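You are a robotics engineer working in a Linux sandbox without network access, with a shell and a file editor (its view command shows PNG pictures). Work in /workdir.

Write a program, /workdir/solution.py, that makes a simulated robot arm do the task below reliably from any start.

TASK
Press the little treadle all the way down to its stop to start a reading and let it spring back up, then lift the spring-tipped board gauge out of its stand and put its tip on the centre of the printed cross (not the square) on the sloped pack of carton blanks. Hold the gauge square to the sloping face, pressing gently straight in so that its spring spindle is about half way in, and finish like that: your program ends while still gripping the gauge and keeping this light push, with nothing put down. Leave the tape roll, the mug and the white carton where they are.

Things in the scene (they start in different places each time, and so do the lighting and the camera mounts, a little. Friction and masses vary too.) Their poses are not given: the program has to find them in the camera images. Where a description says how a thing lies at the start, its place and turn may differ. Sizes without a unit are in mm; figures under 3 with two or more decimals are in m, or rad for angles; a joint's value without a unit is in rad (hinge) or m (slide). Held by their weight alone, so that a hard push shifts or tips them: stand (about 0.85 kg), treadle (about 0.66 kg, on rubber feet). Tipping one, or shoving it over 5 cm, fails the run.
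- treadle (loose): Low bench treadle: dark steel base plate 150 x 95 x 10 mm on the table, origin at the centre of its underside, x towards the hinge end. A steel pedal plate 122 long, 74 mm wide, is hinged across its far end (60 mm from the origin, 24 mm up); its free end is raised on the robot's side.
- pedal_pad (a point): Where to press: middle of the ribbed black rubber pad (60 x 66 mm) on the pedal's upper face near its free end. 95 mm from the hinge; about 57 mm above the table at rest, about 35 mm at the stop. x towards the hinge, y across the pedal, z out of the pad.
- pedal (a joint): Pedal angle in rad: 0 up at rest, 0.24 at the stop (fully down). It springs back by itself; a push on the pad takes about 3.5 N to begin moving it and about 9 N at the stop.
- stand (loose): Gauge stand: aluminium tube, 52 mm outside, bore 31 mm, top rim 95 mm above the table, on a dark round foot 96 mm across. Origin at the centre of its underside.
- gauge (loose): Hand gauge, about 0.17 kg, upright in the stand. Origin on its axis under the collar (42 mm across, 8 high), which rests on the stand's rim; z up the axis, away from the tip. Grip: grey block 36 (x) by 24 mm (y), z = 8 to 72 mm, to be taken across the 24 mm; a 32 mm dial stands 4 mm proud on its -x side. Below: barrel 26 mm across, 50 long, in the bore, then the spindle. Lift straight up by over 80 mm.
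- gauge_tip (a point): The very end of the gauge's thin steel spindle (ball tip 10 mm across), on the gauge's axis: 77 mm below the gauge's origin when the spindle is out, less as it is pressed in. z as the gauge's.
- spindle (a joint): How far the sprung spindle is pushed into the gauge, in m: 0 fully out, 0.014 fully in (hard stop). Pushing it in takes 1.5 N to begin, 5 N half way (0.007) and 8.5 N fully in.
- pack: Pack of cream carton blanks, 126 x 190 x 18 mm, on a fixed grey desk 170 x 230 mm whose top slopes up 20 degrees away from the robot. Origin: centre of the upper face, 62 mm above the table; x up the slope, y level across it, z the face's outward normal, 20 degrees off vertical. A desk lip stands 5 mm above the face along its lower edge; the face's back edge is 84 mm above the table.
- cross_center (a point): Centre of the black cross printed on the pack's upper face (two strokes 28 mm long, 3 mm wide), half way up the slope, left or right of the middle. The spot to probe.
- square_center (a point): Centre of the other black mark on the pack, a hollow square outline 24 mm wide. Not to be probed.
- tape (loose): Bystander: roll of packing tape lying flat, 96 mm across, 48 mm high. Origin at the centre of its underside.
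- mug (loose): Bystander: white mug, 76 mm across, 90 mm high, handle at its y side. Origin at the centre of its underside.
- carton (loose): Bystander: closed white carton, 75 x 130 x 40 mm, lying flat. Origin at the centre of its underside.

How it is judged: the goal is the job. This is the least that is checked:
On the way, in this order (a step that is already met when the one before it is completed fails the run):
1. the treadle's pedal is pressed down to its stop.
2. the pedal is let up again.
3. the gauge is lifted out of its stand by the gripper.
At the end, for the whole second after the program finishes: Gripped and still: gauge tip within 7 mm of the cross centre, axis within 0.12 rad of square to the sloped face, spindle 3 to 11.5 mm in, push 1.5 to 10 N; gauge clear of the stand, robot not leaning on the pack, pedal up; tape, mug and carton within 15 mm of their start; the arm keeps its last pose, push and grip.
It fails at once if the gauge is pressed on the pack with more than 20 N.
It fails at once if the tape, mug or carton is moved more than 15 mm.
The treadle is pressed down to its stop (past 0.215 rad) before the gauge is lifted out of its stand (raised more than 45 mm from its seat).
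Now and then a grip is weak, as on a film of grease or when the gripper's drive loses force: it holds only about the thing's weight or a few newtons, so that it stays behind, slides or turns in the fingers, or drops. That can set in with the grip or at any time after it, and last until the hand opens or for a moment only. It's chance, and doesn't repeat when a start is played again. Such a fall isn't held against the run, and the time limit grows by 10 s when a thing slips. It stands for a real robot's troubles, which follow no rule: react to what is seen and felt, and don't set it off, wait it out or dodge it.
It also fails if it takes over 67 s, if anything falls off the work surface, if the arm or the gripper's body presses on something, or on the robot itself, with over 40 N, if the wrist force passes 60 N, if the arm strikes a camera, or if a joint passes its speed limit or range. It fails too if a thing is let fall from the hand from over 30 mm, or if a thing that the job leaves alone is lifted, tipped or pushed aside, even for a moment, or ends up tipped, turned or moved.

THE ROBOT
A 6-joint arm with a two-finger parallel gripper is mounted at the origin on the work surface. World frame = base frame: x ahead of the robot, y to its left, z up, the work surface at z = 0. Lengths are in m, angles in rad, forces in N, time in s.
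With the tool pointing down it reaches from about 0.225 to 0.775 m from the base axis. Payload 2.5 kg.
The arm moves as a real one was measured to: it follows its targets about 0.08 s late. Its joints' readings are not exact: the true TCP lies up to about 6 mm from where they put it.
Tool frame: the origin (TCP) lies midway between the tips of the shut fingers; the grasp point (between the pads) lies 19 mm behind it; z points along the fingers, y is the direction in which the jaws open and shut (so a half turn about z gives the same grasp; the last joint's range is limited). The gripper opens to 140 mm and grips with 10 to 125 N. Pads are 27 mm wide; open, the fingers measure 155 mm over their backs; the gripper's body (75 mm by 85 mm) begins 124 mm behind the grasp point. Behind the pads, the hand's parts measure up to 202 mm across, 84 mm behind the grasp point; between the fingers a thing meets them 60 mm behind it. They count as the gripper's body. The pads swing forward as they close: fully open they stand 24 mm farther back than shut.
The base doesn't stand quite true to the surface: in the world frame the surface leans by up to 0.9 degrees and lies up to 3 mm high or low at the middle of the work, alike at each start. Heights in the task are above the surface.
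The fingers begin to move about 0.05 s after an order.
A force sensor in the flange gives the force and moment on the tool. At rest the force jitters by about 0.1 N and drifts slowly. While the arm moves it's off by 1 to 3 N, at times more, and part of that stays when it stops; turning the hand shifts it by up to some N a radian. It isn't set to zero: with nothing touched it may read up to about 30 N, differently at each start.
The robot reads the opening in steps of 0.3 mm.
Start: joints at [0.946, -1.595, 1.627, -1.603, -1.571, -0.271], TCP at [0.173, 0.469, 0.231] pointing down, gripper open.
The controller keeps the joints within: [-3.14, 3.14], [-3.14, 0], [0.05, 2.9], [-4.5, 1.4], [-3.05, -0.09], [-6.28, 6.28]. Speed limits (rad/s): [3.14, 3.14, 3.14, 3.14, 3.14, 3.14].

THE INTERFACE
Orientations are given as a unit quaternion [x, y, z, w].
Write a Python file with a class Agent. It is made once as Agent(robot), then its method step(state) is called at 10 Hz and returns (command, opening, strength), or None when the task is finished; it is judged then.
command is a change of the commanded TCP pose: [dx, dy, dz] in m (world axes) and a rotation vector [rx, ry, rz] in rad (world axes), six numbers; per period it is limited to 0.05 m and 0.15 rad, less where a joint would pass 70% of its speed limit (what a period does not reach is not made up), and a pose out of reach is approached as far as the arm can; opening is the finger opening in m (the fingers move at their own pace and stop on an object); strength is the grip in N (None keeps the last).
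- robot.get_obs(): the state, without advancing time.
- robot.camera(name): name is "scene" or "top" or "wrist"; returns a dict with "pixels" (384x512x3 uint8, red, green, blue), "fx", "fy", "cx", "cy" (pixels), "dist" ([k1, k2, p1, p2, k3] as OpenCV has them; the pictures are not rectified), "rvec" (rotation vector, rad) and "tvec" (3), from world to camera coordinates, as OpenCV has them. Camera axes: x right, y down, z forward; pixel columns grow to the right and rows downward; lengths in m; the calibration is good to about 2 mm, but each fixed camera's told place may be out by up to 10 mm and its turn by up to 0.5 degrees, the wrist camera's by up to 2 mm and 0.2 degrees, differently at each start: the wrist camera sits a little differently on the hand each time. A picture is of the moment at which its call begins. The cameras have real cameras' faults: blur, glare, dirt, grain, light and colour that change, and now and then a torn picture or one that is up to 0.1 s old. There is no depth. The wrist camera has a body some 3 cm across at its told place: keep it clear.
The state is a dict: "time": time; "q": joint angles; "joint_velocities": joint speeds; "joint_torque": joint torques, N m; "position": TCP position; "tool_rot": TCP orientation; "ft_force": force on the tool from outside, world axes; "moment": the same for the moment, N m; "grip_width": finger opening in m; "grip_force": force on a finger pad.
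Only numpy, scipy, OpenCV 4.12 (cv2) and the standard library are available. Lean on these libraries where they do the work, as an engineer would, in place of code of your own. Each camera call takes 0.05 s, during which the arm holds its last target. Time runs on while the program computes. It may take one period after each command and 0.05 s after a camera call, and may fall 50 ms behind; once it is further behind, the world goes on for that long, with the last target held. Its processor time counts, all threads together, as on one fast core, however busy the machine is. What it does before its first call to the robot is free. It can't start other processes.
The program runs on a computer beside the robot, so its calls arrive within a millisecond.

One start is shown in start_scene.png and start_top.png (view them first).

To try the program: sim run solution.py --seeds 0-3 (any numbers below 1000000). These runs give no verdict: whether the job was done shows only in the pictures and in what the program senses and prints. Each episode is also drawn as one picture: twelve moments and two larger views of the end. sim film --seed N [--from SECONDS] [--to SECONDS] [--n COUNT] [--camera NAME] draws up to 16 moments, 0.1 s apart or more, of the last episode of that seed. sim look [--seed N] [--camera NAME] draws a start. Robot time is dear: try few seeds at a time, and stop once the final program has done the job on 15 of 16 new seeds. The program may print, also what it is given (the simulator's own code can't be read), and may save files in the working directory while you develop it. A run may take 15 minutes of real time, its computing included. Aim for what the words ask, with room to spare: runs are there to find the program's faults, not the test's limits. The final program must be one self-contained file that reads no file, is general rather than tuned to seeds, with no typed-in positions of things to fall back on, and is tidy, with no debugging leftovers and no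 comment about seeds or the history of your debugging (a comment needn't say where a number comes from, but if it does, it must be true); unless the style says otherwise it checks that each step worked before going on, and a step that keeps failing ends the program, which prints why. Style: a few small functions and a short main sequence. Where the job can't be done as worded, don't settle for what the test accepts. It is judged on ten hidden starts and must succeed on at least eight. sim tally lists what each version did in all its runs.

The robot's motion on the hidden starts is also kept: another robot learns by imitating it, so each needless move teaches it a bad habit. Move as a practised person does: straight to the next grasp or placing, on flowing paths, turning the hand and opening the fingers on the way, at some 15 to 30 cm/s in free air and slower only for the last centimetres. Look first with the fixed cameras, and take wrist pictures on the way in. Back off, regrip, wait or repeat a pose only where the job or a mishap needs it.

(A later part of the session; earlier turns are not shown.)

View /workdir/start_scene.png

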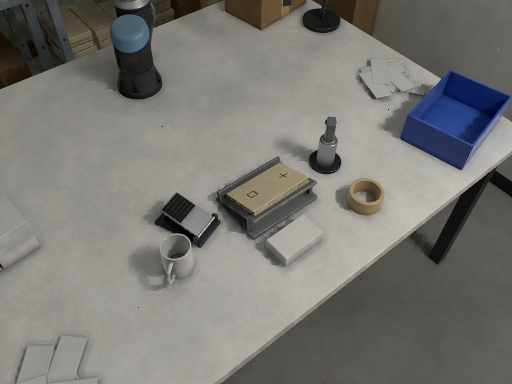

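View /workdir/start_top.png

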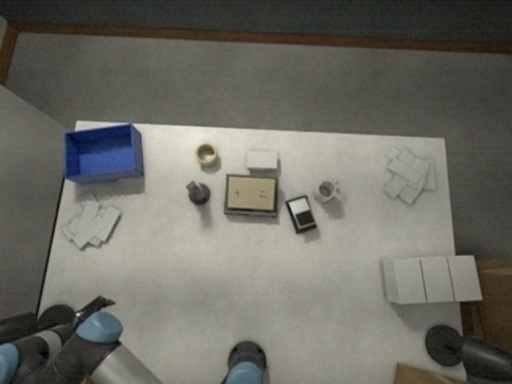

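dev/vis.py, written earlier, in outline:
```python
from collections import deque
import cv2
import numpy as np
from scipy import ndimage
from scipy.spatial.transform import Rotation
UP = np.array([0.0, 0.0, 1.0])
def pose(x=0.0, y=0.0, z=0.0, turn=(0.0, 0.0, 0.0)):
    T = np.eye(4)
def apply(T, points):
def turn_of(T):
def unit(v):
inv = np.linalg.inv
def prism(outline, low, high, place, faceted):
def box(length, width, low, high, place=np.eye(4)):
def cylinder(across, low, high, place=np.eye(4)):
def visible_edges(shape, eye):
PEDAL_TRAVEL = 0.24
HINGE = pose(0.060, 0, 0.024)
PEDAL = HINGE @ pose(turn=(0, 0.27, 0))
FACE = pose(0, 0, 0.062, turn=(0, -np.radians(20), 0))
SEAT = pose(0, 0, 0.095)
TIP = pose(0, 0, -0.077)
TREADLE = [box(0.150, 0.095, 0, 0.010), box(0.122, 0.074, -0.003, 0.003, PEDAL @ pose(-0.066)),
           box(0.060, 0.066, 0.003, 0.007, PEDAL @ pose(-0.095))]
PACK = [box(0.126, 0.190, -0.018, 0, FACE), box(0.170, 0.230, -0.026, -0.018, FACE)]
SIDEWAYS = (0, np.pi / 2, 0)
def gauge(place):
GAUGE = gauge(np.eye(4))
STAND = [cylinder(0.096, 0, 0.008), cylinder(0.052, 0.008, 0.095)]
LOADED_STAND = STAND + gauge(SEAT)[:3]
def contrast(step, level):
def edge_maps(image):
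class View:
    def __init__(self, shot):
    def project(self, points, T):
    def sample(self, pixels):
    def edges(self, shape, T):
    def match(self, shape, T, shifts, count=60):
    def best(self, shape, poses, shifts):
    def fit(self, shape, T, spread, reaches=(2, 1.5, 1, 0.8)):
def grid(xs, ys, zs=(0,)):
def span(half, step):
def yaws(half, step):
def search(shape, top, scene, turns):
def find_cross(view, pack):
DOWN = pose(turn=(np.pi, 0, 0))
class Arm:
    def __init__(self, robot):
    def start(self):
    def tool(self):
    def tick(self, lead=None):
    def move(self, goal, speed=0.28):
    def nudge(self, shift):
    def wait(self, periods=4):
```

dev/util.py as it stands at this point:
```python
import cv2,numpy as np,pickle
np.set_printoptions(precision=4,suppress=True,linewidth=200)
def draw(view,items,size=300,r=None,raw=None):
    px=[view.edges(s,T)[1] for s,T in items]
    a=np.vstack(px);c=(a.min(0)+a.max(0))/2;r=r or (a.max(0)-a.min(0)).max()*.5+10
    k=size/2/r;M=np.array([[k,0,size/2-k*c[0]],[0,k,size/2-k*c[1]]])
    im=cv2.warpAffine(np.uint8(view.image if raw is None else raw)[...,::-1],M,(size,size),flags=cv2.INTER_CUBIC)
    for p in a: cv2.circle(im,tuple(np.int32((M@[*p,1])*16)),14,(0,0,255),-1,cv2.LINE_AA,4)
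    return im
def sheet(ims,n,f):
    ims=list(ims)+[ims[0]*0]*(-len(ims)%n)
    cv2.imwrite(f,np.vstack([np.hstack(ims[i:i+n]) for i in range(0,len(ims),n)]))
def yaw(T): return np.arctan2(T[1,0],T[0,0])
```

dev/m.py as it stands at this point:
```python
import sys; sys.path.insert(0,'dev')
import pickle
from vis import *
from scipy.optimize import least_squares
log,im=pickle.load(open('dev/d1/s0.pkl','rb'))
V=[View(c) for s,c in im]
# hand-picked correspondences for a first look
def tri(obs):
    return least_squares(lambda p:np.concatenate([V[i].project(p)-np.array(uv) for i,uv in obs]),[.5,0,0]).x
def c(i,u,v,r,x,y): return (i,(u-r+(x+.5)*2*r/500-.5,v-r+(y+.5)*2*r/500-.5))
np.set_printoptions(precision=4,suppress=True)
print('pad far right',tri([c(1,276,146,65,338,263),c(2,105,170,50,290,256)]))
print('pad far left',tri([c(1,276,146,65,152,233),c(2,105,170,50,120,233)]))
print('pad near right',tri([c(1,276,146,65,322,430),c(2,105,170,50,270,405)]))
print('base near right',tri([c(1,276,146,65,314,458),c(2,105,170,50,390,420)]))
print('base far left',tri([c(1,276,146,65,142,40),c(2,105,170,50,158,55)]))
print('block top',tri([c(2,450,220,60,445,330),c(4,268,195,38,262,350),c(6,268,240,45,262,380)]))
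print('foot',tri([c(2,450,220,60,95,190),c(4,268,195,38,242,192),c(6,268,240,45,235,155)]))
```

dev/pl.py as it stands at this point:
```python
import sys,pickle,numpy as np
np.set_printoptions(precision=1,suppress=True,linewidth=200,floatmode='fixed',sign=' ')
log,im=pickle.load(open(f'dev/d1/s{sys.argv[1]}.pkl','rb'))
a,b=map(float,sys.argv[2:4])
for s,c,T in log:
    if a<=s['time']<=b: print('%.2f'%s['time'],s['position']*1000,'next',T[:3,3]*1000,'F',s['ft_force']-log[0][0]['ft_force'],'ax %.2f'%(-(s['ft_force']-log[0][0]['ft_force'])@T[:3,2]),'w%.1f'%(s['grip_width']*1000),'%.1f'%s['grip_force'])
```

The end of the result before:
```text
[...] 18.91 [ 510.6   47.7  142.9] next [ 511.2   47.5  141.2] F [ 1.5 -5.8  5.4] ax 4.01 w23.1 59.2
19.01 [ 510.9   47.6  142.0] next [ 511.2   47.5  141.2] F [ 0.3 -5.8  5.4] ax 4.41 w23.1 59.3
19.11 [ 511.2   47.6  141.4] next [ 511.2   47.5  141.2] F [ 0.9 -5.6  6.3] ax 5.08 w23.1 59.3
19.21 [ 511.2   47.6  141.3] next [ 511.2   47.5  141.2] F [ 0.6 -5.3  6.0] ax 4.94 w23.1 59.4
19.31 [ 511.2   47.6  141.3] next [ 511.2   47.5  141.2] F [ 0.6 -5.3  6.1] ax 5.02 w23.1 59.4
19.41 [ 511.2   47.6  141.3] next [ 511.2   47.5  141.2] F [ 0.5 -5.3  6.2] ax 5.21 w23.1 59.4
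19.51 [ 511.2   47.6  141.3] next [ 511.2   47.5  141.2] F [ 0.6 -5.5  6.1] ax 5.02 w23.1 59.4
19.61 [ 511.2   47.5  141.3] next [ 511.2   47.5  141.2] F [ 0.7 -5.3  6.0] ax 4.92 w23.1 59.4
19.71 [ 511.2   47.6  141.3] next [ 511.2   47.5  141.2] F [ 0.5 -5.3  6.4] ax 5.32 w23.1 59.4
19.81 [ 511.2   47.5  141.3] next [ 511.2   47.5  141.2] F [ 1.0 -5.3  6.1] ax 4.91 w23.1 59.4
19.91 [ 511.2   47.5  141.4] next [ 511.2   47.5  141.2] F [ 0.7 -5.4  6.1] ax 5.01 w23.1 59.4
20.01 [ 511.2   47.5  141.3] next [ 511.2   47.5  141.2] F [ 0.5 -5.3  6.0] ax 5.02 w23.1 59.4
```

```bash
cd /workdir; cat > dev/m.py <<'E'
import sys; sys.path.insert(0,'dev')
from vis import *; from util import *
ims=[]
for sd in (0,1):
    log,im=pickle.load(open(f'dev/d1/s{sd}.pkl','rb'))
    W=[(s,c) for n,s,c in im if n=='wrist']
    k=[i for i,(s,c) in enumerate(W) if .02<s['grip_width']<.03 and s['grip_force']>30]
    for i in [k[0]-1,k[0],k[3],k[6],k[-3],k[-1]]:
        ims.append(cv2.resize(W[i][1]['pixels'][150:290,205:345,::-1],(490,490),interpolation=cv2.INTER_CUBIC))
sheet(ims,3,'dev/a.png')
E
python3 dev/m.py; python3 dev/pl.py 1 5 8
```

View /workdir/dev/a.png

View /workdir/pics/film_29_0.png

```text
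5.06 [ 563.7 -265.9   78.2] next [ 565.0 -266.6   75.9] F [-5.7  1.2 -0.2] ax -0.24 w0.0 0.0
5.16 [ 564.7 -266.5   75.8] next [ 565.0 -266.6   72.9] F [-4.7  1.1  0.6] ax 0.64 w0.0 0.0
5.31 [ 565.0 -266.6   75.0] next [ 565.0 -266.6   69.9] F [-5.2  1.6  1.2] ax 1.15 w0.0 0.0
5.41 [ 565.0 -266.6   72.1] next [ 565.0 -266.6   66.9] F [-5.3  0.4  0.3] ax 0.34 w0.0 0.0
5.51 [ 565.0 -266.6   69.1] next [ 565.0 -266.6   63.9] F [-4.9  0.9  0.4] ax 0.42 w0.0 0.0
5.61 [ 565.0 -266.6   66.1] next [ 565.0 -266.6   60.9] F [-5.5  1.4  0.1] ax 0.06 w0.0 0.0
5.71 [ 564.9 -266.6   63.2] next [ 565.0 -266.6   57.9] F [-6.9  1.4  3.1] ax 3.07 w-0.0 1.3
5.81 [ 564.9 -266.7   60.3] next [ 565.0 -266.6   54.9] F [-7.6  1.2  3.9] ax 3.91 w-0.0 1.6
5.91 [ 564.8 -266.6   57.3] next [ 565.0 -266.6   51.9] F [-8.4  2.9  4.6] ax 4.63 w-0.0 1.9
6.01 [ 564.8 -266.6   54.4] next [ 565.0 -266.6   48.9] F [-9.0  2.1  5.5] ax 5.50 w-0.0 2.2
6.11 [ 564.7 -266.6   51.4] next [ 565.0 -266.6   45.9] F [-9.2  3.0  5.9] ax 5.87 w-0.0 2.5
6.21 [ 564.7 -266.6   48.4] next [ 565.0 -266.6   42.9] F [-10.5   2.9   7.1] ax 7.11 w-0.0 2.8
6.31 [ 564.6 -266.6   45.4] next [ 565.0 -266.6   42.2] F [-10.5   2.7   6.9] ax 6.93 w-0.0 3.1
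6.41 [ 564.6 -266.6   43.1] next [ 565.0 -266.6   41.5] F [-10.6   2.7   7.7] ax 7.70 w-0.0 3.3
6.51 [ 564.6 -266.6   42.2] next [ 565.0 -266.6   40.8] F [-9.5  2.4  7.6] ax 7.60 w-0.0 3.4
6.61 [ 564.6 -266.7   41.6] next [ 565.0 -266.6   40.1] F [-9.7  2.9  7.4] ax 7.39 w-0.0 3.5
6.71 [ 564.6 -266.7   40.9] next [ 565.0 -266.6   39.4] F [-10.5   2.7   8.4] ax 8.39 w-0.0 3.5
6.81 [ 564.7 -266.7   40.2] next [ 565.0 -266.6   38.7] F [-9.7  3.2  7.8] ax 7.84 w-0.0 3.6
6.91 [ 564.6 -266.7   39.5] next [ 565.0 -266.6   38.0] F [-10.2   3.0   7.8] ax 7.83 w-0.0 3.7
7.01 [ 564.6 -266.7   38.8] next [ 565.0 -266.6   37.3] F [-9.7  2.7  8.4] ax 8.44 w-0.0 3.8
7.11 [ 564.7 -266.7   38.3] next [ 565.0 -266.6   36.6] F [-12.1   4.2  14.1] ax 14.13 w-0.0 6.6
7.21 [ 564.7 -266.7   38.0] next [ 565.0 -266.6   36.6] F [-14.9   5.0  20.0] ax 20.04 w-0.0 9.6
7.31 [ 564.7 -266.8   37.8] next [ 565.0 -266.6   36.6] F [-16.2   6.2  23.4] ax 23.40 w-0.0 11.1
7.41 [ 564.7 -266.8   37.8] next [ 564.8 -266.6   41.5] F [-16.2   5.8  23.0] ax 22.99 w-0.0 11.0
7.51 [ 564.6 -266.7   39.0] next [ 564.6 -266.6   51.5] F [-9.5  1.8  7.4] ax 7.43 w-0.0 3.6
7.61 [ 565.0 -266.8   44.8] next [ 564.2 -266.5   66.5] F [-2.5  0.3  3.1] ax 3.13 w-0.0 2.7
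7.71 [ 565.0 -266.8   56.0] next [ 563.7 -266.5   86.5] F [-1.0 -0.2  1.8] ax 1.81 w-0.0 1.5
7.81 [ 564.1 -266.5   71.7] next [ 563.2 -266.5  106.5] F [-5.5  1.5  0.2] ax 0.22 w-0.0 0.0
7.91 [ 563.6 -266.6   91.4] next [ 562.8 -266.5  122.5] F [-5.7  0.5  0.3] ax 0.26 w-0.0 0.0
Traceback (most recent call last):
  File "/workdir/dev/m.py", line 8, in <module>
    for i in [k[0]-1,k[0],k[3],k[6],k[-3],k[-1]]:
              ~^^^
IndexError: list index out of range
```

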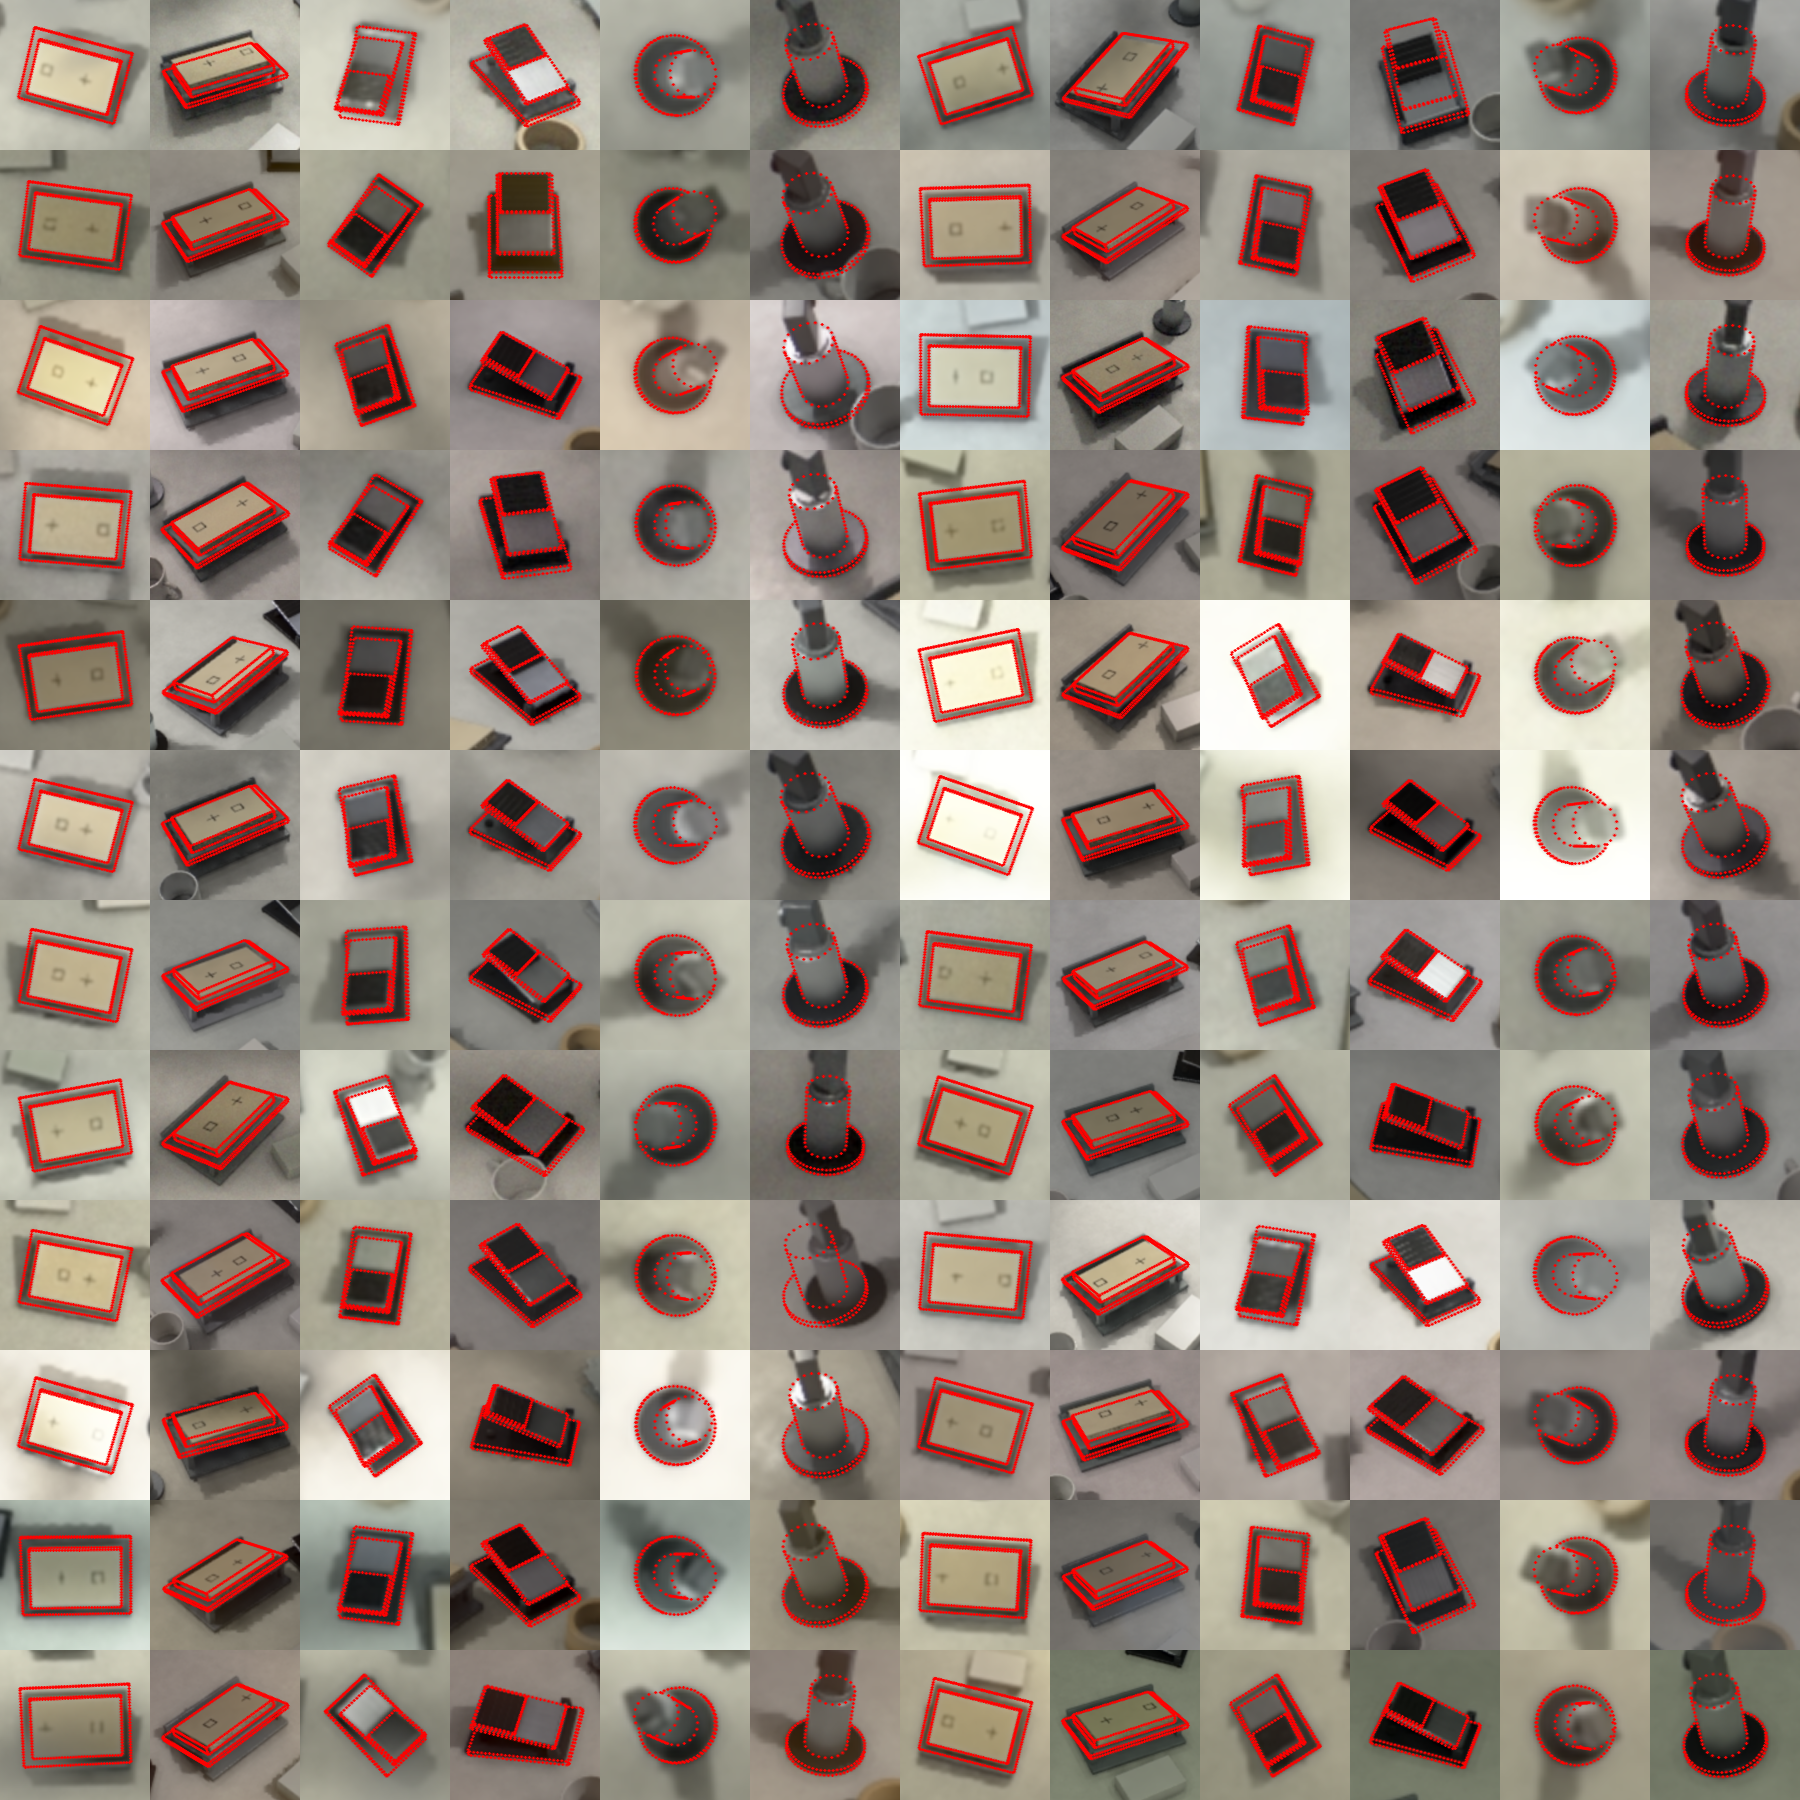

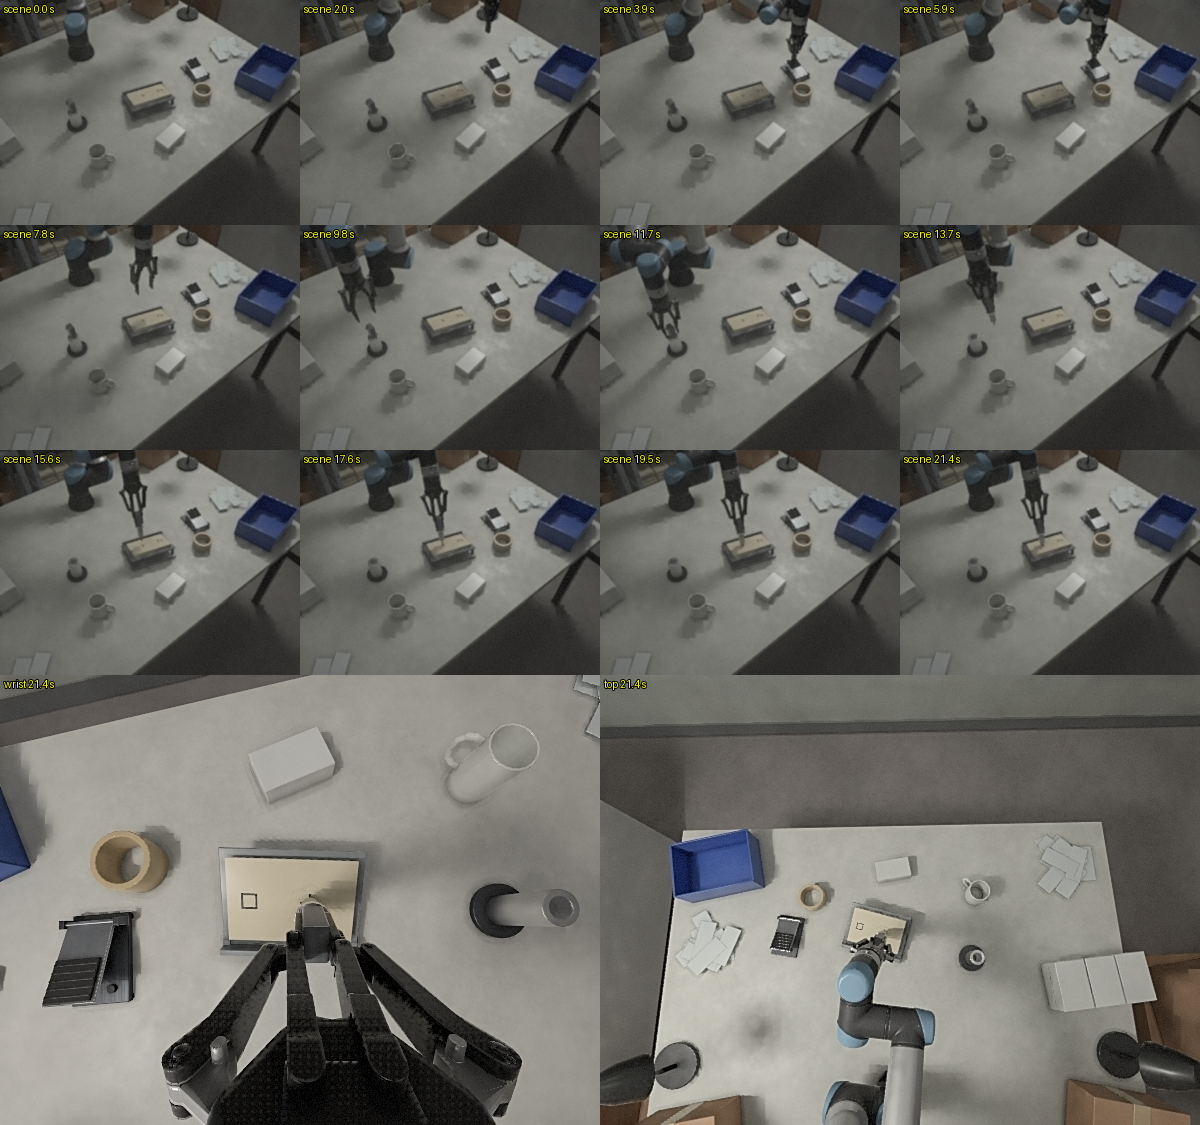

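```bash
cd /workdir; python3 dev/pl.py 1 13 30; sed -i "s/and s\['grip_force'\]>30//" dev/m.py; python3 dev/m.py
```

View /workdir/dev/a.png

View /workdir/pics/film_29_1.png

```text
13.01 [ 578.9  341.2  112.3] next [ 579.0  341.2  112.2] F [-2.7 -1.4  0.5] ax 0.46 w70.1 0.0
13.16 [ 579.0  341.2  112.2] next [ 579.0  341.2  112.2] F [-3.0 -1.0  0.5] ax 0.46 w60.0 0.0
13.26 [ 579.0  341.2  112.2] next [ 579.0  341.2  112.2] F [-2.9 -0.8  0.6] ax 0.58 w35.0 0.0
13.36 [ 579.1  341.2  112.3] next [ 579.0  341.2  112.2] F [-2.5 -0.7  1.6] ax 1.65 w23.1 58.8
13.46 [ 579.1  341.3  112.3] next [ 579.0  341.2  112.2] F [-2.4 -0.6  1.8] ax 1.80 w23.1 58.8
13.56 [ 579.1  341.2  112.3] next [ 579.0  341.2  112.2] F [-2.5 -0.7  1.6] ax 1.57 w23.1 59.2
13.66 [ 579.0  341.2  112.2] next [ 579.0  341.2  117.2] F [-2.6 -0.7  0.4] ax 0.40 w23.9 12.1
13.81 [ 578.8  341.1  113.5] next [ 579.0  341.2  127.2] F [-2.0 -0.9 -1.8] ax -1.78 w23.9 11.0
13.96 [ 578.7  341.1  120.0] next [ 578.9  341.2  142.2] F [-3.3  0.7 -1.5] ax -1.47 w23.9 9.1
14.06 [ 578.7  341.1  130.9] next [ 578.9  341.1  162.2] F [-2.7 -0.0 -1.6] ax -1.60 w23.6 8.4
14.21 [ 578.6  341.1  147.9] next [ 578.8  341.1  182.2] F [-2.7 -0.4 -2.3] ax -2.31 w23.4 11.1
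14.31 [ 578.8  341.1  166.8] next [ 578.8  341.1  199.8] F [-2.6 -0.5 -1.1] ax -1.06 w23.1 11.0
14.46 [ 578.8  341.1  187.4] next [ 579.5  334.1  211.8] F [-3.3  1.1 -2.7] ax -2.71 w0.0 0.0
14.56 [ 579.2  339.0  202.4] next [ 581.1  320.2  218.3] F [-3.0  1.7 -0.2] ax -0.17 w0.0 0.0
14.71 [ 580.1  329.9  213.8] next [ 583.5  299.4  219.3] F [-2.4  1.7 -0.3] ax -0.25 w0.0 0.0
14.81 [ 582.0  314.8  218.3] next [ 586.6  271.7  217.2] F [-2.6  0.8 -0.2] ax -0.05 w0.0 0.0
14.96 [ 584.8  291.0  218.9] next [ 589.8  243.9  215.1] F [-3.4  0.7 -0.2] ax 0.08 w0.0 0.0
15.06 [ 587.8  264.9  216.7] next [ 593.0  216.2  213.0] F [-2.4  1.0  0.4] ax 0.63 w0.0 0.0
15.21 [ 591.1  235.5  214.7] next [ 596.1  188.4  210.9] F [-4.0  0.9 -1.3] ax -0.79 w-0.0 0.0
15.31 [ 594.1  209.4  212.6] next [ 599.3  160.7  208.8] F [-4.0  0.7 -2.0] ax -1.38 w-0.0 0.0
15.46 [ 597.4  180.0  210.5] next [ 602.5  133.0  206.7] F [-3.7  1.3  0.1] ax 0.74 w-0.0 0.0
15.56 [ 600.4  153.9  208.4] next [ 605.7  105.2  204.6] F [-3.3 -0.9 -0.2] ax 0.59 w-0.0 0.0
15.71 [ 603.7  124.5  206.3] next [ 608.8   77.5  202.5] F [-4.0  1.7 -1.2] ax -0.28 w-0.0 0.0
15.81 [ 606.7   98.5  204.2] next [ 612.0   49.7  200.4] F [-2.6  0.5 -2.4] ax -1.63 w0.0 0.0
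15.96 [ 610.0   69.1  202.0] next [ 615.1   22.6  198.4] F [-3.6  1.7  0.7] ax 1.56 w-0.0 0.0
16.06 [ 613.0   43.2  200.0] next [ 617.4    2.5  196.9] F [-4.1 -2.4 -2.5] ax -0.81 w0.0 0.0
16.21 [ 615.9   16.5  198.0] next [618.9 -10.7 195.9] F [-4.3  1.3 -0.9] ax 0.39 w0.0 0.0
16.31 [617.7  -0.3 196.6] next [619.6 -17.0 195.4] F [-3.3  0.4 -1.3] ax -0.17 w0.0 0.0
16.41 [619.0 -12.0 195.7] next [619.6 -17.0 195.4] F [-3.5 -0.9 -0.9] ax 0.34 w0.0 0.0
16.51 [619.5 -16.8 195.3] next [620.5 -17.1 193.0] F [-4.5 -1.1 -1.4] ax 0.22 w0.0 0.0
16.66 [619.9 -17.1 194.7] next [622.2 -17.3 188.3] F [-4.5  0.1 -0.3] ax 1.22 w0.0 0.0
16.76 [621.0 -17.2 191.9] next [624.7 -17.5 181.3] F [-3.9 -0.4 -0.4] ax 0.92 w0.0 0.0
16.86 [623.0 -17.4 186.5] next [627.5 -17.8 173.6] F [-3.4  0.2 -1.1] ax 0.07 w0.0 0.0
16.96 [625.5 -17.6 179.4] next [629.4 -18.0 168.2] F [-3.8 -0.6  0.7] ax 1.94 w0.0 0.0
17.06 [627.9 -17.9 172.4] next [630.5 -18.1 165.2] F [-4.2 -0.6 -1.1] ax 0.36 w0.0 0.0
17.16 [629.6 -18.0 167.5] next [630.8 -18.1 164.5] F [-3.7  0.3 -0.3] ax 0.88 w0.0 0.0
17.26 [630.4 -18.1 165.0] next [630.8 -18.1 164.5] F [-4.3 -0.8 -1.0] ax 0.56 w0.0 0.0
17.36 [630.7 -18.1 164.5] next [630.8 -18.1 164.5] F [-3.6 -0.7 -0.9] ax 0.35 w0.0 0.0
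17.46 [630.8 -18.1 164.5] next [630.8 -18.1 164.5] F [-3.7 -0.6 -0.7] ax 0.65 w0.0 0.0
17.56 [630.8 -18.1 164.5] next [630.8 -18.1 164.5] F [-3.9 -0.6 -0.9] ax 0.53 w0.0 0.0
17.66 [630.8 -18.2 164.6] next [630.8 -18.1 164.5] F [-3.9 -0.6 -1.0] ax 0.40 w0.0 0.0
17.76 [630.8 -18.2 164.5] next [631.1 -18.0 163.6] F [-3.7 -0.5 -0.9] ax 0.43 w0.0 0.0
17.91 [630.9 -18.1 164.3] next [631.4 -17.9 162.7] F [-3.8 -0.5 -0.7] ax 0.65 w0.0 0.0
18.01 [631.2 -18.0 163.4] next [631.8 -17.9 161.7] F [-4.4 -0.4 -0.9] ax 0.68 w0.0 0.0
18.11 [631.5 -17.9 162.4] next [632.1 -17.8 160.8] F [-3.7 -0.5 -0.5] ax 0.75 w0.0 0.0
18.21 [631.8 -17.8 161.5] next [632.4 -17.7 159.8] F [-4.0 -1.1 -0.4] ax 1.00 w0.0 0.0
18.31 [632.2 -17.7 160.6] next [632.7 -17.6 158.9] F [-3.7 -1.3 -0.6] ax 0.78 w0.0 0.0
18.41 [632.5 -17.6 159.6] next [633.1 -17.5 158.0] F [-3.9 -1.0 -0.3] ax 1.13 w0.0 0.0
18.51 [632.8 -17.5 158.7] next [633.4 -17.4 157.0] F [-4.7 -0.6 -0.5] ax 1.11 w0.0 0.0
18.61 [633.2 -17.5 157.7] next [633.7 -17.3 156.1] F [-3.9 -0.3 -0.8] ax 0.56 w0.0 0.0
18.71 [633.5 -17.4 156.8] next [634.0 -17.2 155.1] F [-3.7 -1.2 -0.6] ax 0.76 w0.0 0.0
18.81 [633.8 -17.3 155.9] next [634.4 -17.1 154.2] F [-3.6 -0.7 -1.0] ax 0.34 w0.0 0.0
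18.91 [634.1 -17.1 154.9] next [634.7 -17.0 153.3] F [-3.6 -1.4 -0.7] ax 0.67 w0.0 0.0
19.01 [634.4 -17.0 153.9] next [635.0 -16.9 152.3] F [-3.9 -1.4 -0.4] ax 1.01 w0.0 0.0
19.11 [634.8 -17.0 153.0] next [635.4 -16.8 151.4] F [-4.1 -1.4 -1.0] ax 0.57 w0.0 0.0
19.21 [635.1 -16.9 152.1] next [635.7 -16.7 150.4] F [-4.1 -0.9 -0.5] ax 1.01 w0.0 0.0
19.31 [635.4 -16.7 151.2] next [636.0 -16.6 149.5] F [-3.2 -0.9 -0.8] ax 0.39 w0.0 0.0
19.41 [635.8 -16.6 150.2] next [636.3 -16.5 148.6] F [-3.3 -1.0 -0.9] ax 0.30 w0.0 0.0
19.51 [636.1 -16.6 149.3] next [636.7 -16.4 147.6] F [-3.7 -0.9 -0.5] ax 0.77 w0.0 0.0
19.61 [636.4 -16.5 148.3] next [637.0 -16.3 146.7] F [-4.2 -0.8 -0.6] ax 0.92 w0.0 0.0
19.71 [636.7 -16.4 147.4] next [637.3 -16.2 145.7] F [-4.7 -1.1 -0.5] ax 1.17 w0.0 0.0
19.81 [637.1 -16.3 146.4] next [637.6 -16.1 144.8] F [-4.1 -1.5 -0.8] ax 0.76 w0.0 0.0
19.91 [637.4 -16.2 145.5] next [638.0 -16.0 143.9] F [-3.8 -0.9 -0.9] ax 0.53 w0.0 0.0
20.01 [637.7 -16.1 144.6] next [638.3 -15.9 142.9] F [-4.0 -0.7 -0.9] ax 0.51 w0.0 0.0
20.11 [638.1 -16.0 143.6] next [638.6 -15.8 142.0] F [-4.2 -0.5 -1.2] ax 0.32 w0.0 0.0
20.21 [638.4 -15.9 142.7] next [639.0 -15.7 141.0] F [-4.3 -0.4 -0.5] ax 1.01 w0.0 0.0
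20.31 [638.7 -15.8 141.7] next [639.3 -15.6 140.1] F [-4.0 -0.6 -1.5] ax -0.01 w0.0 0.0
20.41 [639.0 -15.7 140.8] next [639.3 -15.6 140.1] F [-3.9 -0.2 -1.2] ax 0.21 w0.0 0.0
20.51 [639.2 -15.6 140.1] next [639.3 -15.6 140.1] F [-3.5 -0.7 -1.0] ax 0.23 w0.0 0.0
20.61 [639.3 -15.6 140.1] next [639.3 -15.6 140.1] F [-3.7 -1.0 -0.8] ax 0.61 w0.0 0.0
20.71 [639.3 -15.6 140.1] next [639.3 -15.6 140.1] F [-3.5 -1.0 -0.8] ax 0.52 w0.0 0.0
20.81 [639.3 -15.6 140.1] next [639.3 -15.6 140.1] F [-3.7 -1.2 -0.4] ax 0.90 w0.0 0.0
20.91 [639.3 -15.6 140.1] next [639.3 -15.6 140.1] F [-3.8 -1.2 -0.6] ax 0.76 w0.0 0.0
21.01 [639.3 -15.6 140.1] next [639.3 -15.6 140.1] F [-3.8 -1.1 -0.7] ax 0.70 w0.0 0.0
21.11 [639.3 -15.6 140.1] next [639.3 -15.6 140.1] F [-3.8 -1.3 -0.6] ax 0.78 w0.0 0.0
21.21 [639.3 -15.6 140.1] next [639.3 -15.6 140.1] F [-3.7 -1.2 -0.3] ax 1.01 w0.0 0.0
21.31 [639.3 -15.6 140.1] next [639.3 -15.6 140.1] F [-3.7 -1.3 -0.4] ax 0.92 w0.0 0.0
21.41 [639.3 -15.6 140.1] next [639.3 -15.6 140.1] F [-3.6 -1.0 -0.8] ax 0.56 w0.0 0.0
Traceback (most recent call last):
  File "/workdir/dev/m.py", line 8, in <module>
    for i in [k[0]-1,k[0],k[3],k[6],k[-3],k[-1]]:
                               ~^^^
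IndexError: list index out of range
```

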